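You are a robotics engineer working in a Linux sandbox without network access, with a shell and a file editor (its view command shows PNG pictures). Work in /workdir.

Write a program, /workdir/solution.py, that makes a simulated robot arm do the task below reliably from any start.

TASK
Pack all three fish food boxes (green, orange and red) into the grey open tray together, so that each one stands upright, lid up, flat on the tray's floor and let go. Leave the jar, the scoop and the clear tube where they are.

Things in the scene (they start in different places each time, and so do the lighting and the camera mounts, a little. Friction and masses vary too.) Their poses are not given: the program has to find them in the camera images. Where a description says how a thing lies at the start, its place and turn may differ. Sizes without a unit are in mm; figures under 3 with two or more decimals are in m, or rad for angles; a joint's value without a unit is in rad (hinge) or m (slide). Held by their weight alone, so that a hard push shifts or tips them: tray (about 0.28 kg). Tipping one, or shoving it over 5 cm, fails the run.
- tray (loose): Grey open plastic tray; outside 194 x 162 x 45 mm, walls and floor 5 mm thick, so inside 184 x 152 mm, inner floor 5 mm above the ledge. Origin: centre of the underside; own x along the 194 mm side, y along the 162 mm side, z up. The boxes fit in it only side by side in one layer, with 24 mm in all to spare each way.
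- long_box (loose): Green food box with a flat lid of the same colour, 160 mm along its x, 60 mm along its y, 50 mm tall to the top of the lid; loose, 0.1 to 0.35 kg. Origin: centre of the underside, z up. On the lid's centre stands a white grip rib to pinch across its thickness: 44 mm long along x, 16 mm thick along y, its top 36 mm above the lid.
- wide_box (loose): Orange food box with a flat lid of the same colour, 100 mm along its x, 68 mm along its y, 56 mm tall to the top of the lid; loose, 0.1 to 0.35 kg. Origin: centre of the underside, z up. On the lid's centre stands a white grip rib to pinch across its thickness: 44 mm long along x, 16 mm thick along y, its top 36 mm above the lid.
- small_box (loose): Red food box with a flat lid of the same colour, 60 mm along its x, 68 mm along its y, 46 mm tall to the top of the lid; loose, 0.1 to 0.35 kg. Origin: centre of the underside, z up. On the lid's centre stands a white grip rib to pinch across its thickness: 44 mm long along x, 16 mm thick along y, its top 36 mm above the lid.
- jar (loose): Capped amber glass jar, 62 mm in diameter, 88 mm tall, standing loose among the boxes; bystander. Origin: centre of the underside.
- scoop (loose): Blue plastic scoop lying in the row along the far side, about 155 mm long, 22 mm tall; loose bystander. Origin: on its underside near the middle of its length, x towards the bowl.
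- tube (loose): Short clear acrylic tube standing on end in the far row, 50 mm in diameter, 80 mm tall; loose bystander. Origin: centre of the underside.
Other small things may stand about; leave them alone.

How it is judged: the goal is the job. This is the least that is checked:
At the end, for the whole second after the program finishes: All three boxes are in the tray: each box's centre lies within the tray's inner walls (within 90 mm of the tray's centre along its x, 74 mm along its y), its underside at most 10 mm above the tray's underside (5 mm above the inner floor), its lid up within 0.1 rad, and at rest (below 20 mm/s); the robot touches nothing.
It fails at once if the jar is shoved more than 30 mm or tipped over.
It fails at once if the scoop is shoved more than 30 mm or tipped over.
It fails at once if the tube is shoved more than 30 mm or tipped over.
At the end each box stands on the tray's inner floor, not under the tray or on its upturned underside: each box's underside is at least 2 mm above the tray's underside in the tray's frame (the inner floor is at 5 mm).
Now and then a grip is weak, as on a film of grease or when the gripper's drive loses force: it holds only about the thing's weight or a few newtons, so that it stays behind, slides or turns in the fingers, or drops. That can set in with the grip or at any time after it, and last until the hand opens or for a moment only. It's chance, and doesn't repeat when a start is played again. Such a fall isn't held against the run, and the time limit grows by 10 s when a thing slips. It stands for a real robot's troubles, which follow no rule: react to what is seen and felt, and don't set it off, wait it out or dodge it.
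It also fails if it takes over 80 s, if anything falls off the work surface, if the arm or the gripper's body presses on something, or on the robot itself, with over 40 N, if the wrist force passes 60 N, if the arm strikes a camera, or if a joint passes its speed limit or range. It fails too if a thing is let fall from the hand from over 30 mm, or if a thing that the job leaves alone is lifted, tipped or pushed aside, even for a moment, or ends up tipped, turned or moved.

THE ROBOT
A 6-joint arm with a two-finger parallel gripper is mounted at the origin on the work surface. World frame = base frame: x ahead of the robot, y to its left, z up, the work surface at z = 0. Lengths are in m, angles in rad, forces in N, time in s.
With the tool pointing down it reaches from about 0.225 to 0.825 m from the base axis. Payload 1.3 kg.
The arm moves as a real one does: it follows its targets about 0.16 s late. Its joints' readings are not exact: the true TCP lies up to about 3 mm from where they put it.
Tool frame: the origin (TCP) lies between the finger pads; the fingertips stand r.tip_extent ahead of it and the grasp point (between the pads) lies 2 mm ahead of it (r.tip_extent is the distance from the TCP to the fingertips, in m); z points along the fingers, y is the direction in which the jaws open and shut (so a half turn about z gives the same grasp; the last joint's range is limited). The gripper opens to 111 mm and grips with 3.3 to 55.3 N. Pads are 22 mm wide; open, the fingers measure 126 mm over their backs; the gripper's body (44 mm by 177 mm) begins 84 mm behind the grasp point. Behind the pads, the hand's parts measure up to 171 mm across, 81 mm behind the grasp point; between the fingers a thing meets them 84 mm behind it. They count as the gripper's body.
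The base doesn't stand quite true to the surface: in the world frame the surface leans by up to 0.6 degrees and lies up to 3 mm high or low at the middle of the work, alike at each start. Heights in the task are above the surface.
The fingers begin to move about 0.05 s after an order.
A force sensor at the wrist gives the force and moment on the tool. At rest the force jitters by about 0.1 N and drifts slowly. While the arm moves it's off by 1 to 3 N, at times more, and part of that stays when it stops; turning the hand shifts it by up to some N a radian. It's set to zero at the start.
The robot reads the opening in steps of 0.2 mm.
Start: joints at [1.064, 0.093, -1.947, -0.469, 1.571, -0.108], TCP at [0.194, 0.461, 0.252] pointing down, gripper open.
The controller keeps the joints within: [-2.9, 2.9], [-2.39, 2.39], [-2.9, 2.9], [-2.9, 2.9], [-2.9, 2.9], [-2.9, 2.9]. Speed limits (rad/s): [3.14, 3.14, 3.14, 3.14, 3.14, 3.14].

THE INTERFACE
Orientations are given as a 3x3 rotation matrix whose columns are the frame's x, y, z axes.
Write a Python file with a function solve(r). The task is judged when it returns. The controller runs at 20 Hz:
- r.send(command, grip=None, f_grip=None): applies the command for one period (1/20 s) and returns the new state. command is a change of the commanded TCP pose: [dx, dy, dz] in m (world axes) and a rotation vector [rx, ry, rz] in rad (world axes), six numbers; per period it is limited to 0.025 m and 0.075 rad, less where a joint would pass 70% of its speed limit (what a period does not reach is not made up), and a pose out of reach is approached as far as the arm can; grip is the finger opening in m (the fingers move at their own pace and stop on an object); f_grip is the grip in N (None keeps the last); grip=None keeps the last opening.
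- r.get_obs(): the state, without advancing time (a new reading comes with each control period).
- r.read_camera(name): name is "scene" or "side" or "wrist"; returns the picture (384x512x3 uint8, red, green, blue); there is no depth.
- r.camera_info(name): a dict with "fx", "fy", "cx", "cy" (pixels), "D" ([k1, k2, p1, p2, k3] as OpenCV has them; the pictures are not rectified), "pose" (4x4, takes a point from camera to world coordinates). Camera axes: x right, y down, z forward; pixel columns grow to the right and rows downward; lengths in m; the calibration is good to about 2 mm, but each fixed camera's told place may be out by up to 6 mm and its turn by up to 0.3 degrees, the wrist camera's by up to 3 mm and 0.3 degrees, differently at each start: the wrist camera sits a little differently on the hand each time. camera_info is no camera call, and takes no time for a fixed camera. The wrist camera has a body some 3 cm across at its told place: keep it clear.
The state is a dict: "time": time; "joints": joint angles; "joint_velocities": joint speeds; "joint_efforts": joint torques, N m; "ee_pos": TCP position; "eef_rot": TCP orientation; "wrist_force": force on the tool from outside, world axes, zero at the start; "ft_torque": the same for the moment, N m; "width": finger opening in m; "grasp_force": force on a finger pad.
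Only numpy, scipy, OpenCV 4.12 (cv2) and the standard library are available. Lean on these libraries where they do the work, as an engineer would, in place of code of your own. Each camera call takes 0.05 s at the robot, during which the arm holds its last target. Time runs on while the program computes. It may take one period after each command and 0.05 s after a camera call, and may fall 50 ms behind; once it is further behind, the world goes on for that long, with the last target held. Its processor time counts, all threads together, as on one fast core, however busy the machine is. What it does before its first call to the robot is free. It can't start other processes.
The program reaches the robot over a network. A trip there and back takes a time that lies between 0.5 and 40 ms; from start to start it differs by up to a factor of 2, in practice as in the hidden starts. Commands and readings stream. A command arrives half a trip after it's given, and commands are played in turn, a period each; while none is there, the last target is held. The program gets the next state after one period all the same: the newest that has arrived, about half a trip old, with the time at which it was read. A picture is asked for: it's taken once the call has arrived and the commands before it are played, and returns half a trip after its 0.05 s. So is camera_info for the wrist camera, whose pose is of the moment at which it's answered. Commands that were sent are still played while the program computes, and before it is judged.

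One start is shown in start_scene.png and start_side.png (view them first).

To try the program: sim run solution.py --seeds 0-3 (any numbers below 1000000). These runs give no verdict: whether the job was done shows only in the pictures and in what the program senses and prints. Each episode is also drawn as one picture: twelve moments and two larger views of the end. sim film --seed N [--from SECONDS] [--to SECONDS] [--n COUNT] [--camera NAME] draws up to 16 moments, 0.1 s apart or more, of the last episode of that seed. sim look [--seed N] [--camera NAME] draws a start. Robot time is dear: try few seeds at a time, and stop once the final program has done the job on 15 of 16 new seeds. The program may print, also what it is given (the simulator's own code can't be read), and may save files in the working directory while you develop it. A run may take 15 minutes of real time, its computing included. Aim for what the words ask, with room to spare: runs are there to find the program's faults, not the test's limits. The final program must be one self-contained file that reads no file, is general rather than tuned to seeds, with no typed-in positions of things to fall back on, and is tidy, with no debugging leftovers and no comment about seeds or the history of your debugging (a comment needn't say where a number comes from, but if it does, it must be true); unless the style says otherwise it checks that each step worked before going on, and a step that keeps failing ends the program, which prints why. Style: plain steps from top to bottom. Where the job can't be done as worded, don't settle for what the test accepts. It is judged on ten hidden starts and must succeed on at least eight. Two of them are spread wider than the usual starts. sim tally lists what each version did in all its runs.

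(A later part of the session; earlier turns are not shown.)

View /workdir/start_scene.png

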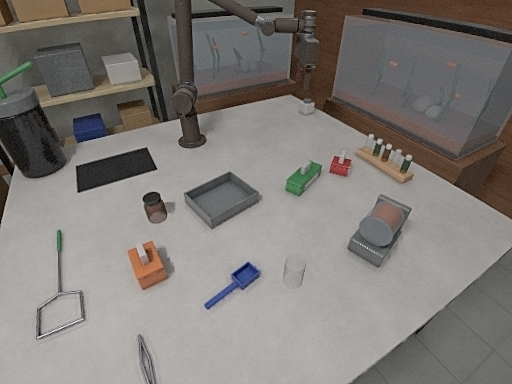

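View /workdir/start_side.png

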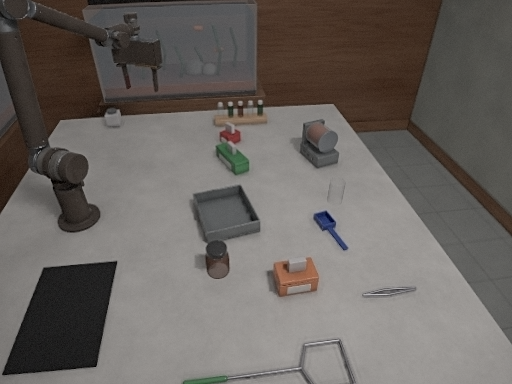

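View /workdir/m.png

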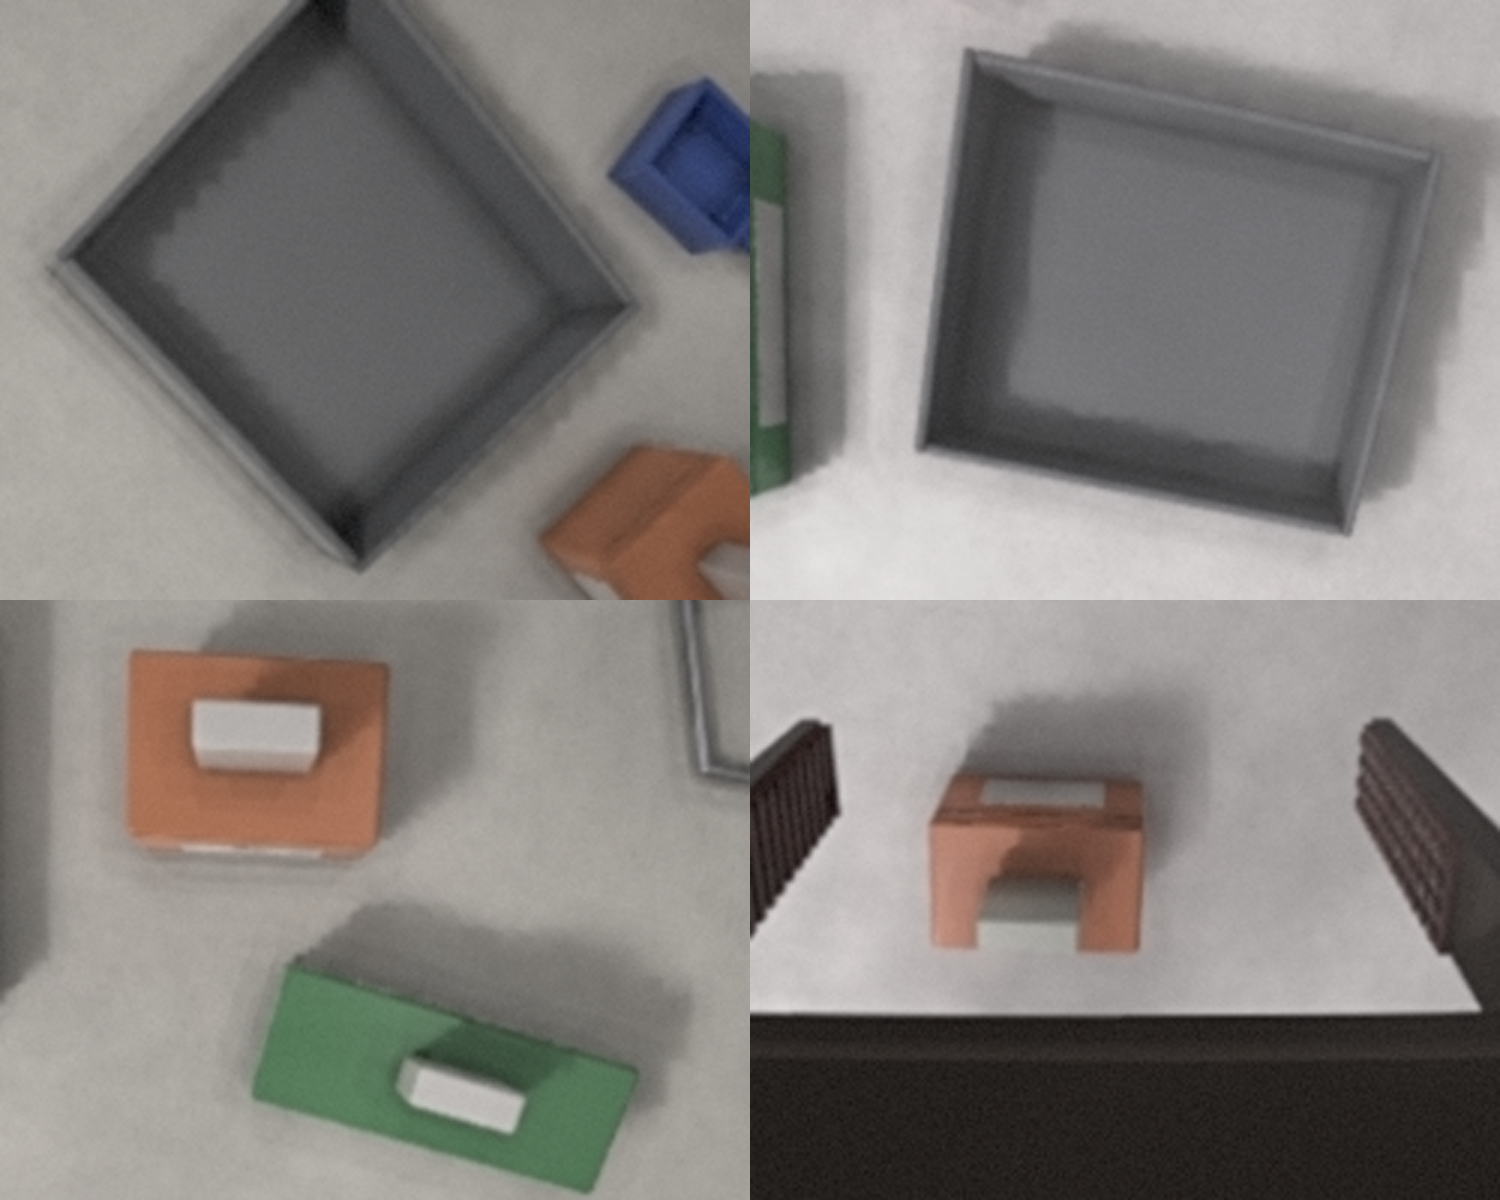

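```bash
cd /workdir; cat > snap.py <<'E'
import pickle,glob
def solve(r):
    D=[(n,r.read_camera(n),r.camera_info(n)) for n in('scene','side')]
    pickle.dump(D,open('data/snap_%d.pkl'%(D[0][1].sum()%1000000),'wb'))
E
time sim run snap.py --seeds 0-23 | grep -c ran; python3 -c "
import cv2,numpy as np,pickle,glob
im=[pickle.load(open(f,'rb'))[1][1][60:330,60:460,::-1] for f in sorted(glob.glob('data/snap*'))]
cv2.imwrite('m.png',np.vstack([np.hstack(im[i:i+4]) for i in range(0,24,4)]))"
```

View /workdir/m.png

```text
24

real	0m32.204s
user	0m0.033s
sys	0m0.024s
```

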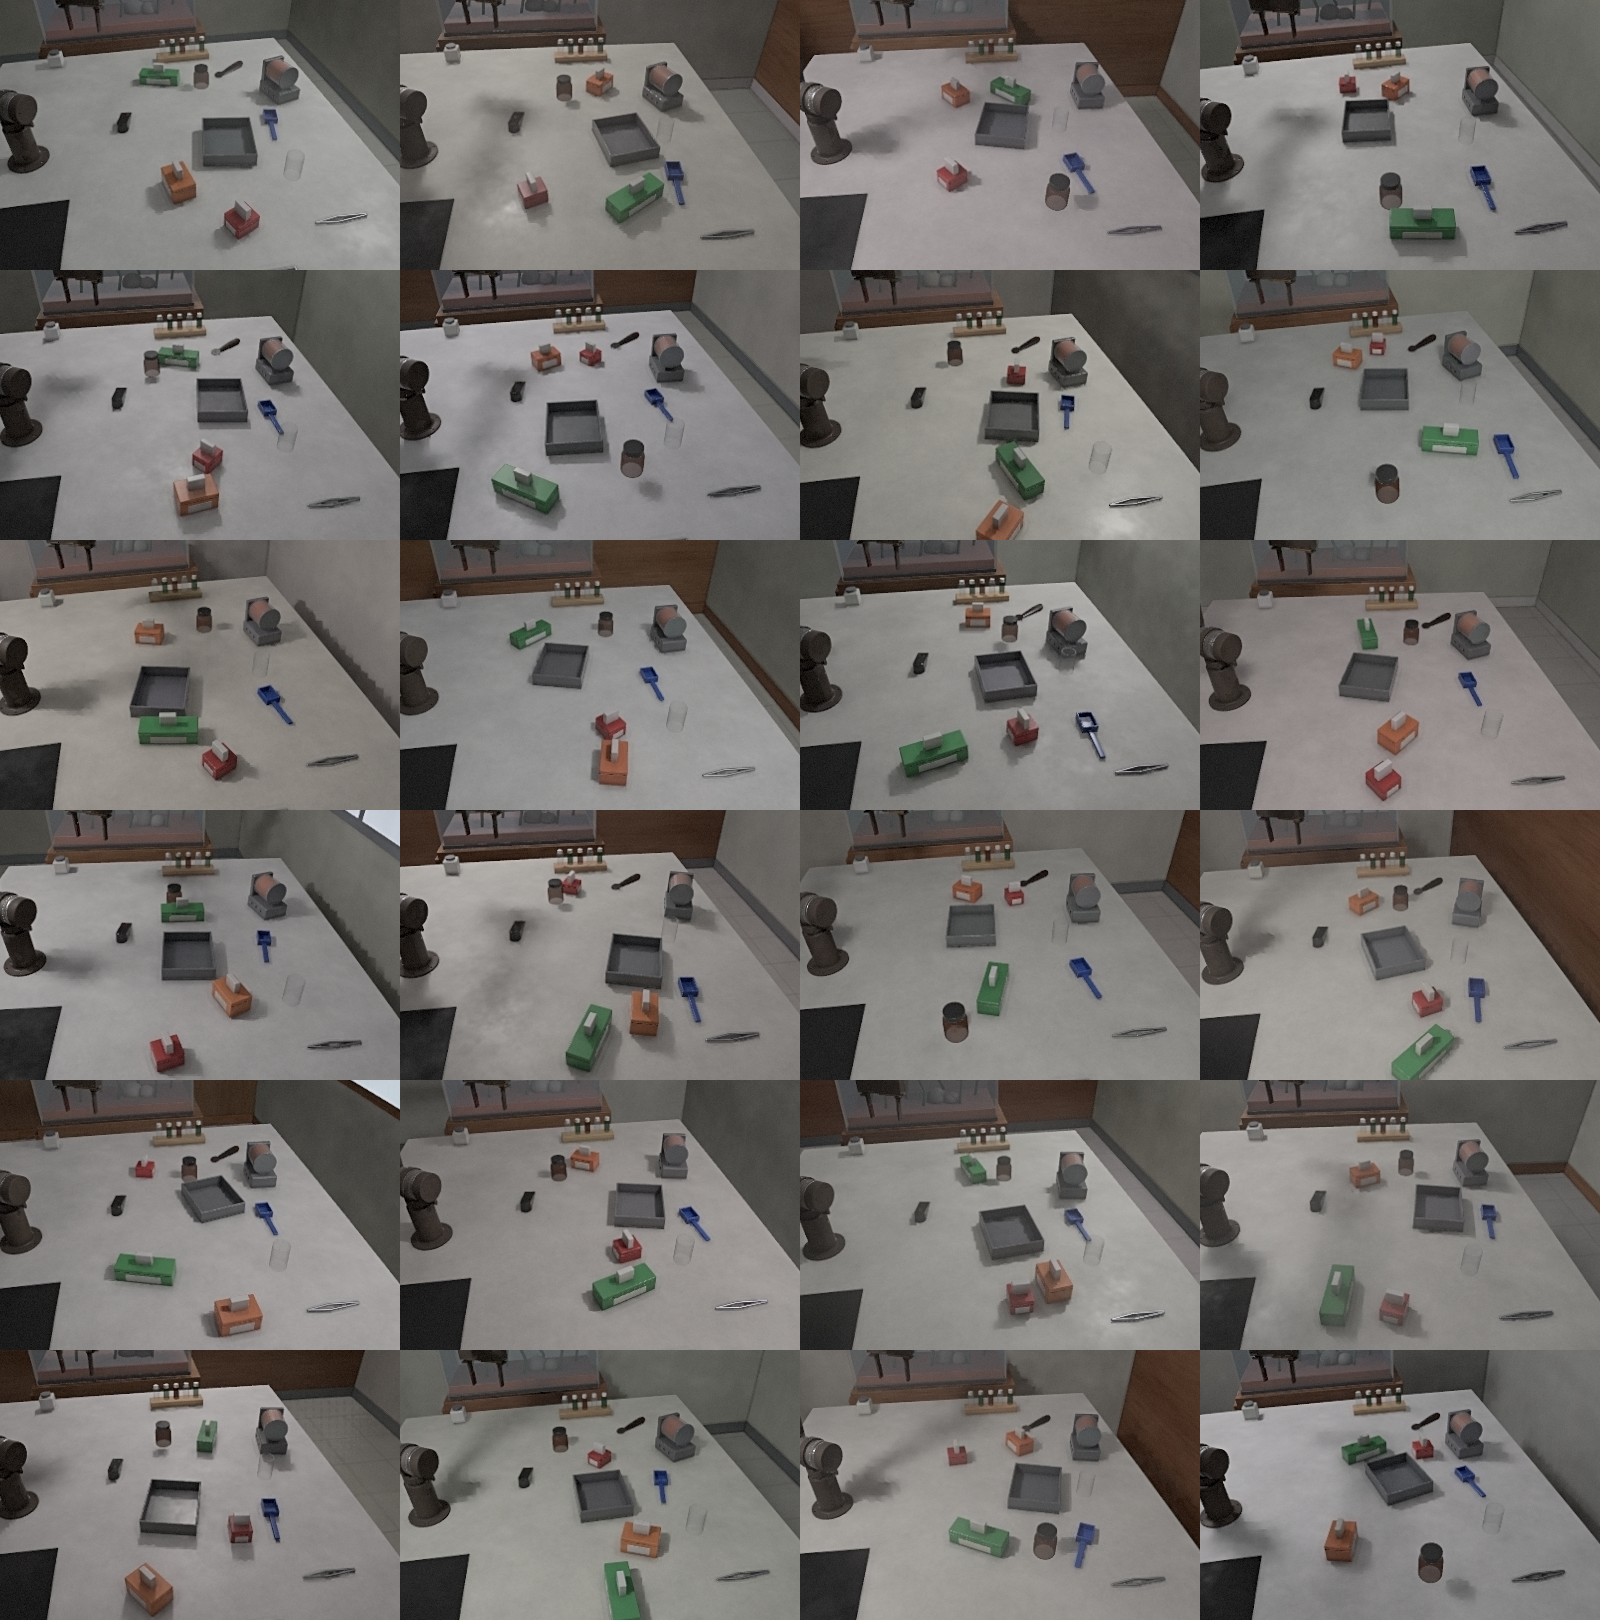

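```bash
cd /workdir; cat > vis.py <<'E'
"""Pack three fish food boxes into the tray, using two fixed cameras and the wrist camera."""
import itertools
from dataclasses import dataclass

import cv2
import numpy as np
from scipy.ndimage import maximum_filter
from scipy.optimize import least_squares
from scipy.spatial.transform import Rotation

cv2.setNumThreads(1)

# ---------------------------------------------------------------- the things

TRAY = np.array([0.194, 0.162, 0.045])
WALL = 0.005
RIB = np.array([0.044, 0.016, 0.036])
SIZE = {"green": np.array([0.160, 0.060, 0.050]),
        "orange": np.array([0.100, 0.068, 0.056]),
        "red": np.array([0.060, 0.068, 0.046])}
HUE = {"green": (130, 40), "orange": (20, 10), "red": (356, 13)}   # middle and half width, degrees
REACH = (0.2, 0.85)

CORNERS = np.array(list(itertools.product((-0.5, 0.5), repeat=3)))
EDGES = [(i, j) for i in range(8) for j in range(i) if i ^ j in (1, 2, 4)]


def pose(position, rotation=np.eye(3)):
    T = np.eye(4)
    T[:3, :3], T[:3, 3] = rotation, position
    return T


def turn(yaw):
    return Rotation.from_euler("z", yaw).as_matrix()


def yaw_of(T):
    return np.arctan2(T[1, 0], T[0, 0])


def tilt_of(T):
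    return np.arccos(np.clip(T[2, 2], -1, 1))


def apply(T, points):
    return points @ T[:3, :3].T + T[:3, 3]


def box_blocks(name, T):
    """A box as two blocks, body and rib. A block is (pose of its centre, size)."""
    height = SIZE[name][2]
    return [(T @ pose([0, 0, height / 2]), SIZE[name]), (T @ pose([0, 0, height + RIB[2] / 2]), RIB)]


def tray_blocks(T):
    x, y, z = TRAY
    return ([(T @ pose([s * (x - WALL) / 2, 0, z / 2]), np.array([WALL, y, z])) for s in (-1, 1)]
            + [(T @ pose([0, s * (y - WALL) / 2, z / 2]), np.array([x, WALL, z])) for s in (-1, 1)])


def hand_blocks(tool, opening):
    """Fingers and gripper body, a little oversize."""
    fingers = [(tool @ pose([0, s * (opening / 2 + 0.005), -0.035]), np.array([0.030, 0.018, 0.106]))
               for s in (-1, 1)]
    return fingers + [(tool @ pose([0, 0, -0.105]), np.array([0.050, 0.180, 0.056]))]


def corners(block):
    return apply(block[0], CORNERS * block[1])


# ---------------------------------------------------------------- pictures

class View:
    """One undistorted, white-balanced picture with its camera pose and the blocks known to be in the way."""

    def __init__(self, image, info, blocks=()):
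        self.K = np.array([[info["fx"], 0, info["cx"]], [0, info["fy"], info["cy"]], [0, 0, 1]])
        self.eye = np.array(info["pose"])[:3, 3]
        self.P = self.K @ np.linalg.inv(info["pose"])[:3]
        self.blocks = list(blocks)
        image = cv2.undistort(image, self.K, np.array(info["D"])).astype(np.float32)
        some = image[::4, ::4].reshape(-1, 3)
        neutral = some[(np.ptp(some, axis=1) < 0.2 * some.max(1)) & (some.max(1) > 70)].mean(0)
        image = cv2.GaussianBlur(image * (neutral.mean() / neutral), (0, 0), 0.7)
        self.hue, saturation, value = cv2.split(cv2.cvtColor(image, cv2.COLOR_RGB2HSV))
        self.chroma = saturation * value
        self.vivid = (saturation > 0.25) & (self.chroma > 18)
        self.grey = np.log(cv2.cvtColor(image, cv2.COLOR_RGB2GRAY) + 10)
        self.colours = {}

    def colour(self, name):
        """(strength of a box's colour, mask of it) per pixel."""
        if name not in self.colours:
            middle, half = HUE[name]
            off = np.abs((self.hue - middle + 180) % 360 - 180)
            self.colours[name] = (self.chroma * np.clip((half - off) / 6 + 0.75, 0, 1),
                                  (self.vivid & (off < half)).astype(np.uint8))
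        return self.colours[name]

    def project(self, points):
        q = points @ self.P[:, :3].T + self.P[:, 3]
        return q[..., :2] / np.maximum(q[..., 2:], 1e-3)

    def sees(self, points, blocks):
        """Which points lie in the picture with no block between them and the camera."""
        pixels = self.project(points)
        seen = np.all((pixels > 5) & (pixels < np.array(self.grey.shape[::-1]) - 6), axis=1)
        for T, size in self.blocks + list(blocks):
            start = (self.eye - T[:3, 3]) @ T[:3, :3]
            ray = (points - self.eye) @ T[:3, :3] + 1e-12
            a, b = (-size / 2 - start) / ray, (size / 2 - start) / ray
            enter, leave = np.minimum(a, b).max(1), np.maximum(a, b).min(1)
            seen &= (enter > leave) | (enter > 0.995) | (leave < 0)
        return seen

    def outline(self, block):
        return cv2.convexHull(self.project(corners(block)).astype(np.float32))[:, 0]


def sample(image, pixels):
    return cv2.remap(image, pixels.astype(np.float32), None, cv2.INTER_LINEAR)


def paint(canvas, polygon, value):
    cv2.fillConvexPoly(canvas, np.int32(np.clip(polygon, -2e4, 2e4) * 16), value, shift=4)


# ---------------------------------------------------------------- fitting models to edges

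def along(view, a, b, centre):
    """Points spaced along the edge a-b, with the edge's normal in the picture, pointing away from centre."""
    pa, pb, pc = view.project(np.array([a, b, centre]))
    length = np.linalg.norm(pb - pa)
    count = int(np.clip(length / 5, 2, 24))
    normal = np.array([pb[1] - pa[1], pa[0] - pb[0]]) / max(length, 1e-6)
    normal *= np.sign(normal @ (pa - pc))
    return a + (b - a) * (np.arange(count)[:, None] + 1) / (count + 1), np.tile(normal, (count, 1))


def silhouette(view, block):
    """Points and outward normals along the edges of a block where a seen face meets a hidden one."""
    T, size = block
    eye = (view.eye - T[:3, 3]) @ T[:3, :3]
    facing = eye * np.sign(CORNERS) > size / 2
    c = corners(block)
    parts = [along(view, c[i], c[j], T[:3, 3]) for i, j in EDGES
             if facing[i, CORNERS[i] == CORNERS[j]].sum() == 1]
    return [np.vstack(p) for p in zip(*parts)] if parts else [np.zeros((0, 3)), np.zeros((0, 2))]


def slopes(image, pixels, normals, shifts):
    """The image's rise along each normal, at the given shifts from each pixel."""
    at = pixels[:, None] + shifts[..., None] * normals[:, None]
    side = 1.5 * normals[:, None, ::-1] * [1, -1]
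    step = normals[:, None]
    return sum(sample(image, at + s * side + step) - sample(image, at + s * side - step) for s in (-1, 0, 1)) / 3


def strongest(response, shifts, least):
    """Where each row of the response peaks, and whether that is a true peak."""
    k = (response * (1 - 0.4 * (shifts / shifts[-1]) ** 2)).argmax(1)
    found = (k > 0) & (k < len(shifts) - 1)
    k = np.clip(k, 1, len(shifts) - 2)
    before, peak, after = (response[np.arange(len(k)), k + d] for d in (-1, 0, 1))
    fine = np.clip(0.5 * (after - before) / np.maximum(2 * peak - before - after, 1e-6), -1, 1)
    return shifts[k] + fine * (shifts[1] - shifts[0]), found & (peak > least)


def box_edges(name, others):
    """Edge finder for a box: its colour ends at the body's outline and where the rib covers the lid."""
    def find(view, T, shifts):
        body, rib = box_blocks(name, T)
        points, normals = silhouette(view, body)
        keep = view.sees(points, others + [(rib[0], RIB + 0.003)])
        points, normals = points[keep], normals[keep]
        if (view.eye - T[:3, 3]) @ T[:3, 2] > SIZE[name][2]:
            p, n = silhouette(view, rib)
            lid = view.outline(body)
            keep = view.sees(p, others) & np.array(
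                [cv2.pointPolygonTest(lid, tuple(q), True) > 3 for q in view.project(p)], bool)
            points, normals = np.vstack([points, p[keep]]), np.vstack([normals, -n[keep]])
        if len(points) == 0:
            return None
        response = -slopes(view.colour(name)[0], view.project(points), normals, shifts[None])
        return (points, normals) + strongest(response, shifts, 5)
    return find


def tray_edges(others):
    """Edge finder for the tray: the rim is a light strip, with the darker inside on one side of it."""
    def find(view, T, shifts):
        x, y = (TRAY[:2] - WALL) / 2
        ring = apply(T, np.array([[x, y, TRAY[2]], [-x, y, TRAY[2]], [-x, -y, TRAY[2]], [x, -y, TRAY[2]]]))
        parts = []
        for k, outward in enumerate((T[:3, 1], -T[:3, 0], -T[:3, 1], T[:3, 0])):
            p, n = along(view, ring[k], ring[(k + 1) % 4], ring.mean(0))
            half = ((view.project(p + outward * WALL / 2) - view.project(p)) * n).sum(1)
            keep = view.sees(p + outward * WALL, others) & view.sees(p - outward * WALL, others)
            parts.append((p[keep], n[keep], half[keep, None]))
        points, normals, half = (np.vstack(p) for p in zip(*parts))
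        if len(points) == 0:
            return None
        pixels = view.project(points)
        inner = slopes(view.grey, pixels, normals, shifts - half)
        outer = slopes(view.grey, pixels, normals, shifts + half)
        response = np.sqrt(np.maximum(inner, 0)) + np.sqrt(np.abs(outer)) * np.where(outer > 0, 1, 0.5)
        return (points, normals) + strongest(response, shifts, 0.3)
    return find


def fit(finder, views, guess, leeway, ranges=(10, 6, 3, 3)):
    """Refine a pose so that the model's edges lie on the pictures' edges.

    leeway is how far the guess may be out: x, y, z in m and the turns about them in rad.
    Returns the pose and the share of the model's visible edge points that lie on an edge.
    """
    def moved(q):
        return pose(guess[:3, 3] + q[:3] * leeway[:3],
                    Rotation.from_rotvec(q[3:] * leeway[3:]).as_matrix() @ guess[:3, :3])

    def misfit(q):
        T = moved(q)
        return np.concatenate([((v.project(apply(T, p)) - goal) * n).sum(1) for v, p, n, goal in matches] + [q])

    leeway, q = np.array(leeway), np.zeros(6)
    for reach in ranges:
        T, matches, total = moved(q), [], 0
        for view in views:
            edges = finder(view, T, np.arange(-reach, reach + 0.1, 0.5))
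            if edges is not None:
                total += len(edges[0])
                p, n, shift = (a[edges[3]] for a in edges[:3])
                matches.append((view, apply(np.linalg.inv(T), p), n, view.project(p) + shift[:, None] * n))
        if sum(len(m[1]) for m in matches) < 12:
            return guess, 0.0
        result = least_squares(misfit, q, loss="cauchy", f_scale=reach / 4, max_nfev=8, ftol=1e-3)
        q = result.x
    return moved(q), np.sum(np.abs(result.fun[:-6]) < 1.2) / total


# ---------------------------------------------------------------- finding things

GRID_STEP = 0.005
GRID = np.stack(np.meshgrid(np.arange(-0.1, REACH[1] + 0.1, GRID_STEP), np.arange(-0.7, 0.7, GRID_STEP)), -1)
IN_REACH = (np.linalg.norm(GRID, axis=2) > REACH[0]) & (np.linalg.norm(GRID, axis=2) < REACH[1])


def from_above(view, image, height):
    """Resample a picture on the level grid at the given height."""
    return sample(image, view.project(np.dstack([GRID, np.full(GRID.shape[:2], height)])))


def peaks(score, count):
    rows, cols = np.nonzero((score == maximum_filter(score, 13)) & IN_REACH & (score > 0))
    best = np.argsort(-score[rows, cols])[:count]
    return list(zip(rows[best], cols[best]))


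def overlap(name, views, centre, others=()):
    """A function that tells how well a box's pose matches the pixels of its colour around centre (0 to 1)."""
    patches = []
    for view in views:
        mask = view.colour(name)[1].copy()
        free = np.ones_like(mask)
        for block in view.blocks:
            paint(free, view.outline(block), 0)
        window = view.outline((pose(centre), np.full(3, SIZE[name].max() + 0.03)))
        x0, y0 = np.clip(window.min(0), 0, mask.shape[::-1]).astype(int)
        x1, y1 = np.clip(window.max(0), 0, mask.shape[::-1]).astype(int)
        free = (free * (mask | unhidden(view, others)))[y0:y1, x0:x1]
        if free.size:
            patches.append((view, np.array([x0, y0]), mask[y0:y1, x0:x1] * free, free))

    def score(T):
        body, rib = box_blocks(name, T)
        total = 0.0
        for view, origin, mask, free in patches:
            drawn = np.zeros_like(mask)
            paint(drawn, view.outline(body) - origin, 1)
            if (view.eye - T[:3, 3]) @ T[:3, 2] > SIZE[name][2]:
                paint(drawn, view.outline(rib) - origin, 0)
            drawn &= free
            total += cv2.countNonZero(drawn & mask) / max(cv2.countNonZero(drawn | mask), 1)
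        return total / len(views)
    return score


def unhidden(view, blocks):
    free = np.ones(view.grey.shape, np.uint8)
    for block in blocks:
        paint(free, view.outline(block), 0)
    return free


def spot_box(name, views):
    """Rough pose of a box that stands on the surface, and how well it matches."""
    height = SIZE[name][2]
    votes = [cv2.GaussianBlur(from_above(v, np.float32(v.colour(name)[1]), height / 2), (0, 0), 4) for v in views]
    best = (0.0, None)
    for cell in peaks(np.prod(np.add(votes, 0.05), axis=0), 3):
        score = overlap(name, views, [*GRID[cell], height / 2])
        guesses = [pose([*GRID[cell], 0], turn(a)) for a in np.arange(0, np.pi, np.pi / 8)]
        guess = max(guesses, key=score)
        if score(guess) < 0.5 * best[0]:
            continue
        for a in (0, np.pi / 2):
            T, _ = fit(box_edges(name, []), views, guess @ pose([0, 0, 0], turn(a)),
                       [0.02, 0.02, 0.002, 0.001, 0.001, 0.4], (8, 5, 3))
            best = max(best, (score(T), T), key=lambda b: b[0])
    return best[::-1]


def spot_tray(views):
    """Rough pose of the tray: a colourless rectangle, darker than the surface around it in both views."""
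    darkness = []
    for view in views:
        surface = np.median(from_above(view, view.grey, 0)[IN_REACH])
        dark = np.clip((surface - view.grey) / 0.4, 0, 1) * ~view.vivid
        darkness.append(from_above(view, np.float32(dark), TRAY[2] / 2))
    dark = np.minimum(*darkness)
    offsets = np.stack(np.meshgrid(*[np.arange(-32, 33) * GRID_STEP] * 2), -1)
    yaws = np.arange(0, np.pi, np.pi / 18)
    scores = []
    for yaw in yaws:
        outside = (np.abs(offsets @ turn(yaw)[:2, :2]) - TRAY[:2] / 2).max(2)
        band, ring = (outside < 0) & (outside > -0.03), (outside > 0.005) & (outside < 0.03)
        scores.append(cv2.filter2D(dark, -1, np.float32(band / band.sum() - ring / ring.sum())))
    return [(pose([*GRID[cell], 0], turn(yaws[np.argmax(scores, axis=0)[cell]])), np.max(scores, axis=0)[cell])
            for cell in peaks(np.max(scores, axis=0), 3)]
E
cat > t1.py <<'E'
from vis import *
import pickle,glob,time
np.set_printoptions(precision=3,suppress=True,linewidth=200)
def draw(im,v,blocks,col,s=1):
    for b in blocks:
        c=v.project(corners(b))*s+(s-1)/2
        for i,j in EDGES: cv2.line(im,tuple(np.int32(c[i]*16)),tuple(np.int32(c[j]*16)),col,1,cv2.LINE_AA,4)
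def und(im,ci,v): return cv2.undistort(im,v.K,np.array(ci['D']))[...,::-1].copy()
if __name__=='__main__':
  out=[]
  for f in sorted(glob.glob('data/snap*')):
    D=pickle.load(open(f,'rb')); t=time.process_time()
    V=[View(d[1],d[2]) for d in D]
    im=und(D[0][1],D[0][2],V[0]); s=''
    for n in SIZE:
        T,q=spot_box(n,V); draw(im,V[0],box_blocks(n,T),(255,255,0)); s+=f'{n[0]} {T[:3,3]} {q:.2f} '
    t1=time.process_time()-t
    c=spot_tray(V); draw(im,V[0],tray_blocks(c[0][0]),(0,255,255))
    print(s,c[0][0][:2,3],round(yaw_of(c[0][0]),2),[(k[0][:2,3],round(float(k[1]),2)) for k in c[1:2]],round(c[0][1],2),round(t1,2),round(time.process_time()-t,2))
    out.append(im[110:320,60:440])
  cv2.imwrite('m.png',np.vstack([np.hstack(out[i:i+4]) for i in range(0,24,4)]))
E
OMP_NUM_THREADS=1 python3 t1.py
```

View /workdir/m.png

```text
g [ 0.462  0.451 -0.005] 0.29 o [ 0.452 -0.209  0.   ] 0.72 r [ 0.589 -0.365  0.001] 0.68  [ 0.63  -0.055] 1.4 [(array([ 0.06, -0.3 ]), 0.63)] 0.72 0.27 0.38
g [ 0.601 -0.263  0.   ] 0.44 o [0.623 0.337 0.002] 0.56 r [ 0.363 -0.222  0.014] 0.45  [0.66 0.  ] 1.75 [(array([ 0.07 , -0.395]), 0.55)] 0.61 0.2 0.32
g [0.614 0.273 0.001] 0.50 o [0.403 0.264 0.005] 0.64 r [ 0.387 -0.174  0.003] 0.54  [ 0.06  -0.305] 0.0 [(array([ 0.06, -0.41]), 0.71)] 0.71 0.22 0.34
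g [ 0.552 -0.344  0.001] 0.65 o [0.607 0.326 0.005] 0.61 r [0.416 0.398 0.011] 0.70  [0.475 0.15 ] 1.57 [(array([ 0.065, -0.41 ]), 0.58)] 0.7 0.22 0.32
g [0.535 0.357 0.   ] 0.44 o [ 0.498 -0.338  0.001] 0.71 r [ 0.549 -0.211  0.   ] 0.68  [0.65 0.06] 1.4 [(array([ 0.07 , -0.395]), 0.68)] 0.78 0.23 0.37
g [ 0.296 -0.315  0.013] 0.28 o [0.415 0.308 0.   ] 0.58 r [0.586 0.31  0.   ] 0.68  [ 0.475 -0.1  ] 1.57 [(array([ 0.07, -0.4 ]), 0.55)] 0.79 0.26 0.36
g [ 0.563 -0.228  0.036] 0.30 o [ 0.494 -0.436  0.   ] 0.74 r [0.662 0.191 0.005] 0.68  [ 0.6   -0.035] 1.22 [(array([ 0.07 , -0.395]), 0.65)] 0.79 0.19 0.31
g [ 0.685 -0.178 -0.001] 0.71 o [ 0.424  0.359 -0.002] 0.69 r [ 0.557  0.438 -0.009] 0.57  [0.535 0.135] 1.4 [(array([ 0.07 , -0.315]), 0.74)] 0.82 0.28 0.4
g [ 0.51  -0.237  0.004] 0.19 o [0.435 0.274 0.003] 0.64 r [ 0.56  -0.353 -0.   ] 0.64  [ 0.075 -0.385] 1.57 [(array([ 0.075, -0.31 ]), 0.76)] 0.77 0.25 0.38
g [0.36  0.317 0.001] 0.54 o [ 0.558 -0.34  -0.001] 0.79 r [ 0.575 -0.212  0.001] 0.69  [0.46 0.11] 1.22 [(array([ 0.07, -0.39]), 0.78)] 0.87 0.28 0.39
g [ 0.346 -0.287 -0.001] 0.67 o [0.537 0.382 0.002] 0.51 r [ 0.582 -0.239  0.001] 0.65  [ 0.075 -0.315] 1.57 [(array([ 0.075, -0.395]), 0.66)] 0.67 0.21 0.32
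g [0.454 0.328 0.006] 0.59 o [ 0.514 -0.225  0.004] 0.71 r [ 0.461 -0.374  0.007] 0.72  [0.45 0.06] 1.4 [(array([ 0.065, -0.3  ]), 0.72)] 0.83 0.22 0.34
g [0.524 0.231 0.001] 0.49 o [ 0.619 -0.224  0.003] 0.68 r [ 0.433 -0.393  0.002] 0.70  [ 0.075 -0.395] 1.57 [(array([ 0.075, -0.315]), 0.76)] 0.76 0.31 0.42
g [ 0.47  -0.409  0.   ] 0.22 o [ 0.638 -0.314  0.003] 0.76 r [0.518 0.411 0.001] 0.54  [ 0.67  -0.095] 1.22 [(array([ 0.06, -0.41]), 0.58)] 0.7 0.21 0.33
g [ 0.508 -0.207 -0.005] 0.66 o [ 0.467  0.348 -0.002] 0.75 r [0.648 0.281 0.001] 0.62  [0.47  0.125] 1.57 [(array([ 0.075, -0.325]), 0.77)] 0.79 0.22 0.32
g [ 0.618 -0.368 -0.013] 0.18 o [ 0.475  0.312 -0.004] 0.62 r [ 0.613 -0.234 -0.007] 0.65  [0.55  0.005] 1.75 [(array([ 0.075, -0.32 ]), 0.73)] 0.73 0.2 0.31
g [ 0.382 -0.21  -0.002] 0.62 o [ 0.594 -0.399 -0.004] 0.78 r [0.407 0.346 0.   ] 0.64  [ 0.07 -0.32] 1.57 [(array([ 0.07 , -0.395]), 0.74)] 0.75 0.24 0.35
g [ 0.559 -0.306 -0.001] 0.66 o [ 0.53   0.362 -0.003] 0.71 r [ 0.591 -0.169 -0.003] 0.68  [0.675 0.045] 1.22 [(array([ 0.065, -0.32 ]), 0.73)] 0.73 0.21 0.33
g [0.509 0.38  0.008] 0.36 o [ 0.66  -0.269  0.001] 0.69 r [ 0.563 -0.308  0.   ] 0.60  [ 0.58  -0.065] 0.0 [(array([ 0.065, -0.39 ]), 0.64)] 0.68 0.23 0.33
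g [ 0.32  -0.346 -0.002] 0.09 o [0.477 0.259 0.003] 0.53 r [ 0.514 -0.348 -0.001] 0.45  [ 0.07 -0.39] 1.57 [(array([ 0.07 , -0.305]), 0.71)] 0.73 0.23 0.33
g [0.636 0.169 0.017] 0.14 o [ 0.394 -0.383 -0.   ] 0.70 r [ 0.661 -0.224  0.005] 0.63  [ 0.48 -0.1 ] 1.4 [(array([ 0.075, -0.39 ]), 0.6)] 0.61 0.21 0.32
g [ 0.53  -0.418 -0.001] 0.59 o [ 0.619 -0.255 -0.001] 0.74 r [0.577 0.187 0.001] 0.72  [ 0.555 -0.025] 1.57 [(array([ 0.075, -0.325]), 0.78)] 0.87 0.22 0.33
g [ 0.448 -0.217  0.001] 0.48 o [0.653 0.254 0.01 ] 0.69 r [0.41  0.199 0.013] 0.65  [ 0.07 -0.4 ] 1.57 [(array([ 0.07 , -0.315]), 0.74)] 0.74 0.26 0.38
g [ 0.491  0.296 -0.001] 0.29 o [ 0.372 -0.209 -0.002] 0.70 r [0.692 0.199 0.006] 0.70  [ 0.08  -0.395] 1.57 [(array([ 0.075, -0.32 ]), 0.73)] 0.77 0.21 0.32
```

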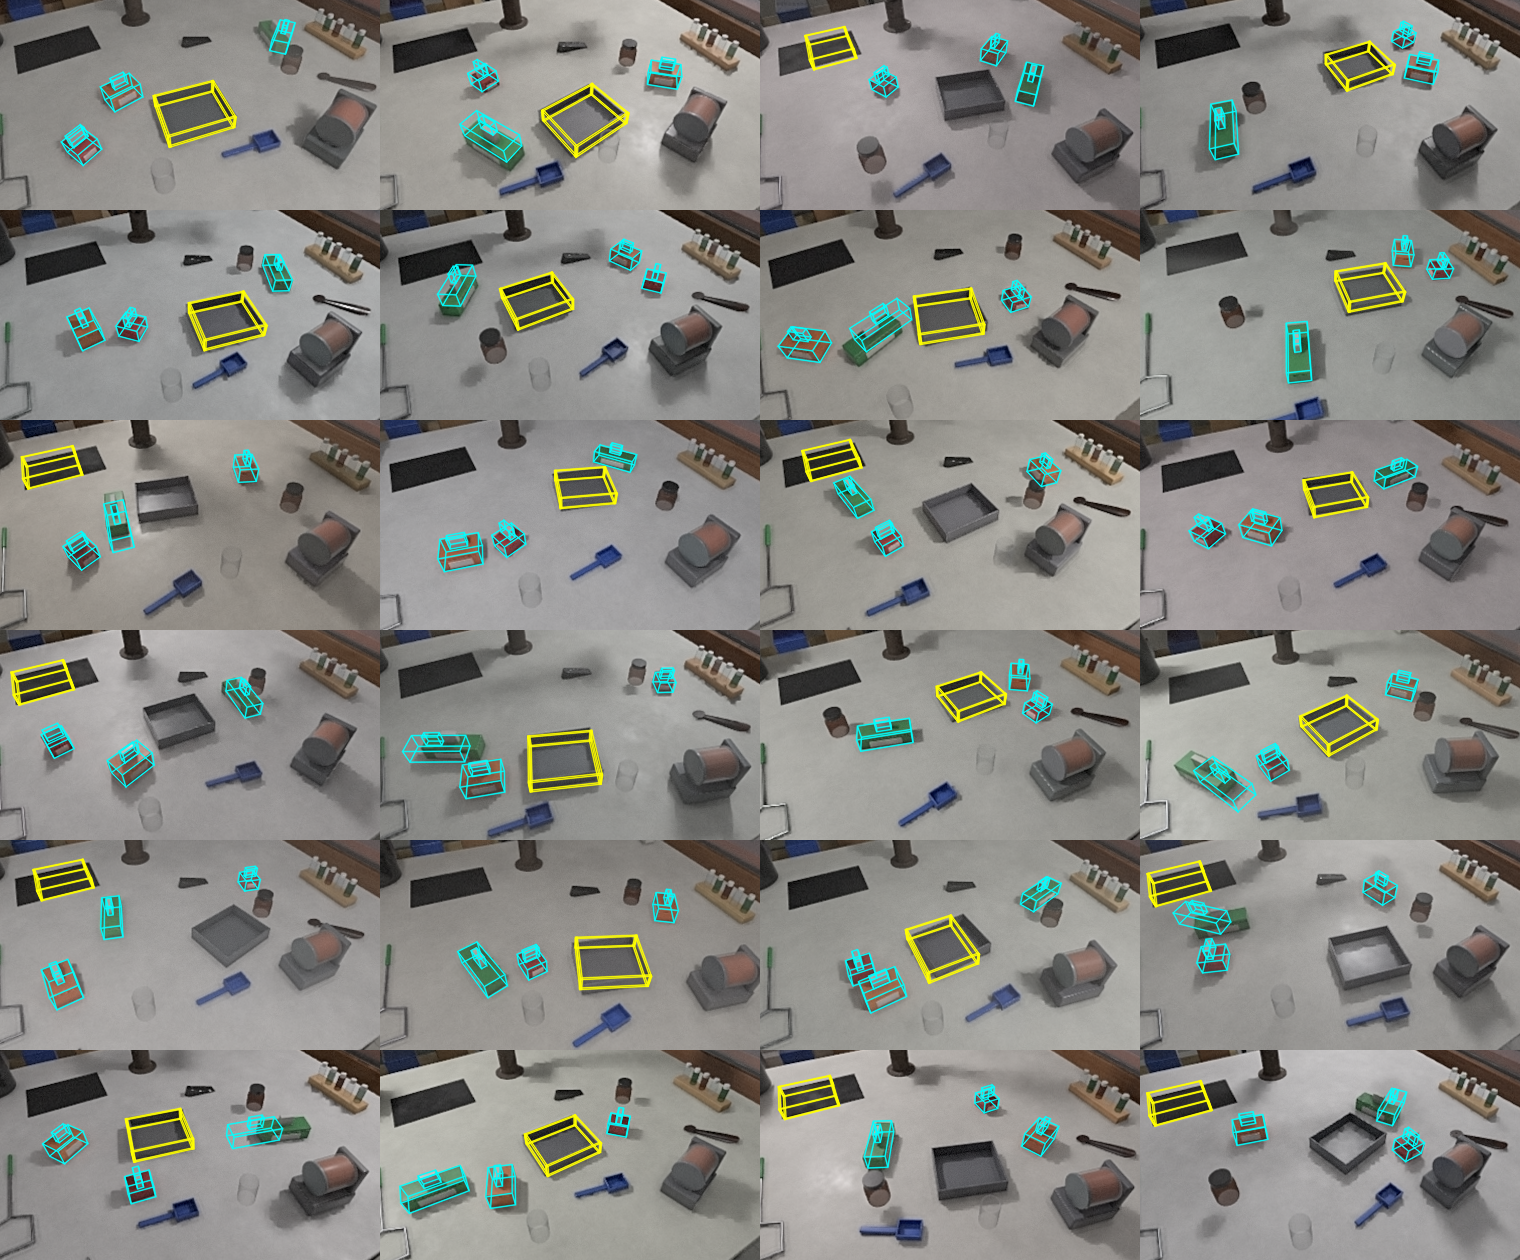

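```bash
cd /workdir; python3 - <<'E'
s=open('vis.py').read()
a=s.index('def spot_box');
s=s[:a]+'''def spot_box(name, views):
    """Rough pose of a box that stands on the surface, and how well it matches."""
    height = SIZE[name][2]
    votes = [cv2.GaussianBlur(from_above(v, np.float32(v.colour(name)[1]), height / 2), (0, 0), 4) for v in views]
    votes = np.prod(np.add(votes, 0.05), axis=0)
    best = (None, 0.0)
    for cell in peaks(votes, 3):
        near = np.linalg.norm(GRID - GRID[cell], axis=2) < SIZE[name].max() * 0.9
        centre = GRID[near & (votes > 0.3 * votes[cell])].mean(0)
        score = overlap(name, views, [*centre, height / 2])
        guess = max((pose([*centre, 0], turn(a)) for a in np.arange(0, np.pi, np.pi / 12)), key=score)
        if score(guess) <= 0.6 * best[1]:
            continue
        for a in (0, np.pi / 2):
            T, _ = fit(box_edges(name, []), views, guess @ pose([0, 0, 0], turn(a)), STANDING, (8, 5, 3))
            best = max(best, (T, score(T)), key=lambda b: b[1])
    return best


def spot_tray(views):
    """Rough pose of the tray, a colourless block darker than the surface around it, and how well it matches."""
    darkness = []
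    for view in views:
        surface = np.median(from_above(view, view.grey, 0)[IN_REACH])
        dark = np.clip((surface - view.grey) / 0.4, 0, 1) * ~view.vivid
        darkness.append(from_above(view, np.float32(dark), TRAY[2] / 2))
    dark = np.minimum(*darkness)
    offsets = np.stack(np.meshgrid(*[np.arange(-32, 33) * GRID_STEP] * 2), -1)
    yaws = np.arange(0, np.pi, np.pi / 12)
    scores = []
    for yaw in yaws:
        outside = (np.abs(offsets @ turn(yaw)[:2, :2]) - TRAY[:2] / 2).max(2)
        band, ring = (outside < 0) & (outside > -0.03), (outside > 0.005) & (outside < 0.03)
        scores.append(cv2.filter2D(dark, -1, np.float32(band / band.sum() - ring / ring.sum())))
    guesses = [pose([*GRID[cell], 0], turn(yaws[np.argmax(scores, axis=0)[cell]] + a))
               for cell in peaks(np.max(scores, axis=0), 4) for a in (0, np.pi / 2)]
    return [fit(tray_outline, views, guess, STANDING, (10, 6, 3)) for guess in guesses]
'''
s=s.replace('''def tray_edges(others):''','''def tray_outline(view, T, shifts):
    """Edge finder for the tray from afar: it is darker than the surface."""
    points, normals = silhouette(view, (T @ pose([0, 0, TRAY[2] / 2]), TRAY))
    response = slopes(view.grey, view.project(points), normals, shifts[None])
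    return (points, normals) + strongest(response, shifts, 0.08)


def tray_edges(others):''')
s=s.replace('''        return np.concatenate([((v.project(apply(T, p)) - goal) * n).sum(1) for v, p, n, goal in matches] + [q])
''','''        return np.concatenate([((v.project(apply(T, p)) - goal) * n).sum(1) for v, p, n, goal in matches])

    def cost(q, scale):
        return np.r_[scale * np.arctan(misfit(q) / scale), q]
''').replace('''        result = least_squares(misfit, q, loss="cauchy", f_scale=reach / 4, max_nfev=8, ftol=1e-3)
        q = result.x
    return moved(q), np.sum(np.abs(result.fun[:-6]) < 1.2) / total''','''        q = least_squares(cost, q, args=(reach / 3,), max_nfev=6, ftol=1e-3).x
    return moved(q), np.sum(np.abs(misfit(q)) < 1.2) / total''')
s=s.replace('REACH = (0.2, 0.85)\n','REACH = (0.2, 0.85)\nSTANDING = [0.02, 0.02, 0.001, 0.001, 0.001, 0.4]\n')
open('vis.py','w').write(s)
s=open('t1.py').read()
s=s.replace("c=spot_tray(V);","c=sorted(spot_tray(V),key=lambda k:-k[1]);").replace("c[1:2]","c[1:3]")
open('t1.py','w').write(s)
E
OMP_NUM_THREADS=1 python3 t1.py
```

View /workdir/m.png

```text
g [ 0.457  0.439 -0.   ] 0.31 o [ 0.452 -0.209  0.   ] 0.72 r [ 0.589 -0.365  0.   ] 0.67  [ 0.629 -0.055] 1.4 [(array([ 0.61, -0.07]), 0.52), (array([ 0.064, -0.401]), 0.43)] 0.91 0.27 0.51
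g [ 0.634 -0.264 -0.   ] 0.59 o [0.622 0.338 0.   ] 0.57 r [ 0.364 -0.216  0.   ] 0.45  [ 0.655 -0.011] 1.74 [(array([ 0.065, -0.401]), 0.44), (array([ 0.065, -0.335]), 0.43)] 0.98 0.27 0.53
g [0.613 0.274 0.   ] 0.50 o [0.401 0.268 0.001] 0.63 r [ 0.387 -0.173  0.001] 0.54  [0.562 0.059] 1.34 [(array([ 0.056, -0.404]), 0.45), (array([0.583, 0.048]), 0.43)] 0.79 0.29 0.55
g [ 0.553 -0.344  0.   ] 0.64 o [0.604 0.33  0.   ] 0.60 r [0.417 0.408 0.001] 0.62  [0.472 0.136] 1.44 [(array([ 0.07, -0.32]), 0.37), (array([ 0.065, -0.307]), 0.36)] 0.69 0.31 0.59
g [0.535 0.357 0.   ] 0.43 o [ 0.498 -0.338  0.   ] 0.71 r [ 0.549 -0.211  0.   ] 0.68  [0.648 0.05 ] 1.41 [(array([ 0.062, -0.333]), 0.42), (array([ 0.062, -0.399]), 0.35)] 0.92 0.28 0.55
g [ 0.326 -0.325 -0.001] 0.48 o [0.414 0.308 0.   ] 0.58 r [0.586 0.31  0.   ] 0.68  [ 0.477 -0.104] 1.48 [(array([ 0.064, -0.402]), 0.46), (array([ 0.064, -0.339]), 0.43)] 0.81 0.3 0.56
g [ 0.572 -0.266 -0.001] 0.58 o [ 0.494 -0.436  0.   ] 0.74 r [ 0.663  0.195 -0.   ] 0.66  [ 0.601 -0.035] 1.33 [(array([ 0.058, -0.341]), 0.44), (array([ 0.589, -0.014]), 0.39)] 0.79 0.32 0.59
g [ 0.681 -0.176  0.   ] 0.70 o [ 0.425  0.358 -0.   ] 0.69 r [ 0.56   0.433 -0.   ] 0.58  [0.539 0.132] 1.38 [(array([ 0.067, -0.318]), 0.4), (array([ 0.061, -0.333]), 0.29)] 0.52 0.32 0.58
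g [ 0.447 -0.226  0.001] 0.38 o [0.433 0.276 0.   ] 0.64 r [ 0.56  -0.352 -0.   ] 0.65  [ 0.45  -0.057] -1.85 [(array([ 0.066, -0.395]), 0.4), (array([ 0.066, -0.328]), 0.4)] 0.61 0.29 0.56
g [0.363 0.316 0.   ] 0.54 o [ 0.558 -0.341 -0.001] 0.79 r [ 0.575 -0.212  0.   ] 0.68  [0.465 0.101] 1.3 [(array([ 0.065, -0.334]), 0.43), (array([ 0.066, -0.398]), 0.37)] 0.8 0.34 0.64
g [ 0.347 -0.287 -0.   ] 0.66 o [0.538 0.383 0.   ] 0.50 r [ 0.582 -0.239  0.   ] 0.65  [0.573 0.004] 1.62 [(array([0.573, 0.004]), 0.91), (array([ 0.558, -0.012]), 0.47)] 0.92 0.28 0.54
g [0.454 0.334 0.001] 0.57 o [ 0.514 -0.223  0.001] 0.70 r [ 0.462 -0.371  0.   ] 0.70  [0.444 0.055] 1.3 [(array([ 0.06 , -0.403]), 0.45), (array([ 0.054, -0.419]), 0.35)] 0.79 0.28 0.56
g [0.521 0.224 0.001] 0.47 o [ 0.618 -0.223  0.001] 0.66 r [ 0.433 -0.393  0.001] 0.69  [ 0.518 -0.029] 1.51 [(array([ 0.537, -0.041]), 0.51), (array([ 0.069, -0.398]), 0.44)] 0.74 0.36 0.61
g [ 0.491 -0.366  0.001] 0.52 o [ 0.638 -0.314  0.001] 0.75 r [0.515 0.413 0.   ] 0.54  [ 0.663 -0.091] 1.29 [(array([ 0.679, -0.105]), 0.48), (array([ 0.066, -0.402]), 0.33)] 0.73 0.23 0.53
g [ 0.508 -0.207 -0.002] 0.66 o [ 0.469  0.347 -0.   ] 0.76 r [0.647 0.282 0.   ] 0.61  [0.47  0.112] 1.48 [(array([0.454, 0.124]), 0.54), (array([ 0.068, -0.407]), 0.43)] 0.94 0.27 0.55
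g [ 0.606 -0.385 -0.   ] 0.24 o [ 0.476  0.309 -0.001] 0.63 r [ 0.613 -0.237 -0.001] 0.66  [ 0.557 -0.004] 1.74 [(array([0.536, 0.006]), 0.57), (array([ 0.066, -0.406]), 0.39)] 0.87 0.22 0.46
g [ 0.383 -0.21  -0.   ] 0.62 o [ 0.594 -0.4   -0.001] 0.79 r [ 0.408  0.345 -0.   ] 0.63  [0.629 0.108] 1.79 [(array([0.609, 0.122]), 0.47), (array([ 0.066, -0.344]), 0.43)] 0.86 0.23 0.44
g [ 0.556 -0.307 -0.001] 0.66 o [ 0.531  0.36  -0.   ] 0.72 r [ 0.592 -0.169 -0.001] 0.69  [0.68  0.036] 1.33 [(array([ 0.061, -0.406]), 0.43), (array([ 0.061, -0.341]), 0.4)] 0.85 0.24 0.46
g [0.502 0.388 0.   ] 0.36 o [ 0.66  -0.269  0.   ] 0.69 r [ 0.563 -0.308  0.   ] 0.60  [ 0.584 -0.034] 1.66 [(array([ 0.571, -0.07 ]), 0.54), (array([ 0.063, -0.334]), 0.43)] 0.99 0.22 0.45
g [ 0.376 -0.292 -0.   ] 0.16 o [0.477 0.261 0.001] 0.52 r [ 0.514 -0.348 -0.   ] 0.45  [0.715 0.044] -1.78 [(array([0.715, 0.044]), 0.8), (array([ 0.064, -0.394]), 0.43)] 0.82 0.24 0.46
g [0.658 0.274 0.   ] 0.34 o [ 0.394 -0.383 -0.   ] 0.70 r [ 0.661 -0.224  0.001] 0.61  [ 0.485 -0.099] 1.34 [(array([ 0.065, -0.399]), 0.46), (array([ 0.073, -0.335]), 0.42)] 0.57 0.22 0.42
g [ 0.531 -0.418 -0.   ] 0.60 o [ 0.619 -0.255 -0.   ] 0.74 r [0.577 0.188 0.   ] 0.72  [ 0.549 -0.035] 1.58 [(array([ 0.07 , -0.347]), 0.42), (array([ 0.07 , -0.407]), 0.4)] 0.88 0.24 0.48
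g [ 0.456 -0.217  0.001] 0.45 o [0.648 0.26  0.001] 0.66 r [0.409 0.208 0.001] 0.57  [ 0.664 -0.006] 1.3 [(array([ 0.676, -0.026]), 0.67), (array([ 0.067, -0.402]), 0.44)] 0.74 0.3 0.52
g [ 0.478  0.236 -0.   ] 0.39 o [ 0.373 -0.21  -0.001] 0.69 r [0.692 0.206 0.   ] 0.71  [0.572 0.05 ] 1.84 [(array([0.572, 0.05 ]), 0.84), (array([0.591, 0.041]), 0.54)] 0.88 0.22 0.44
```

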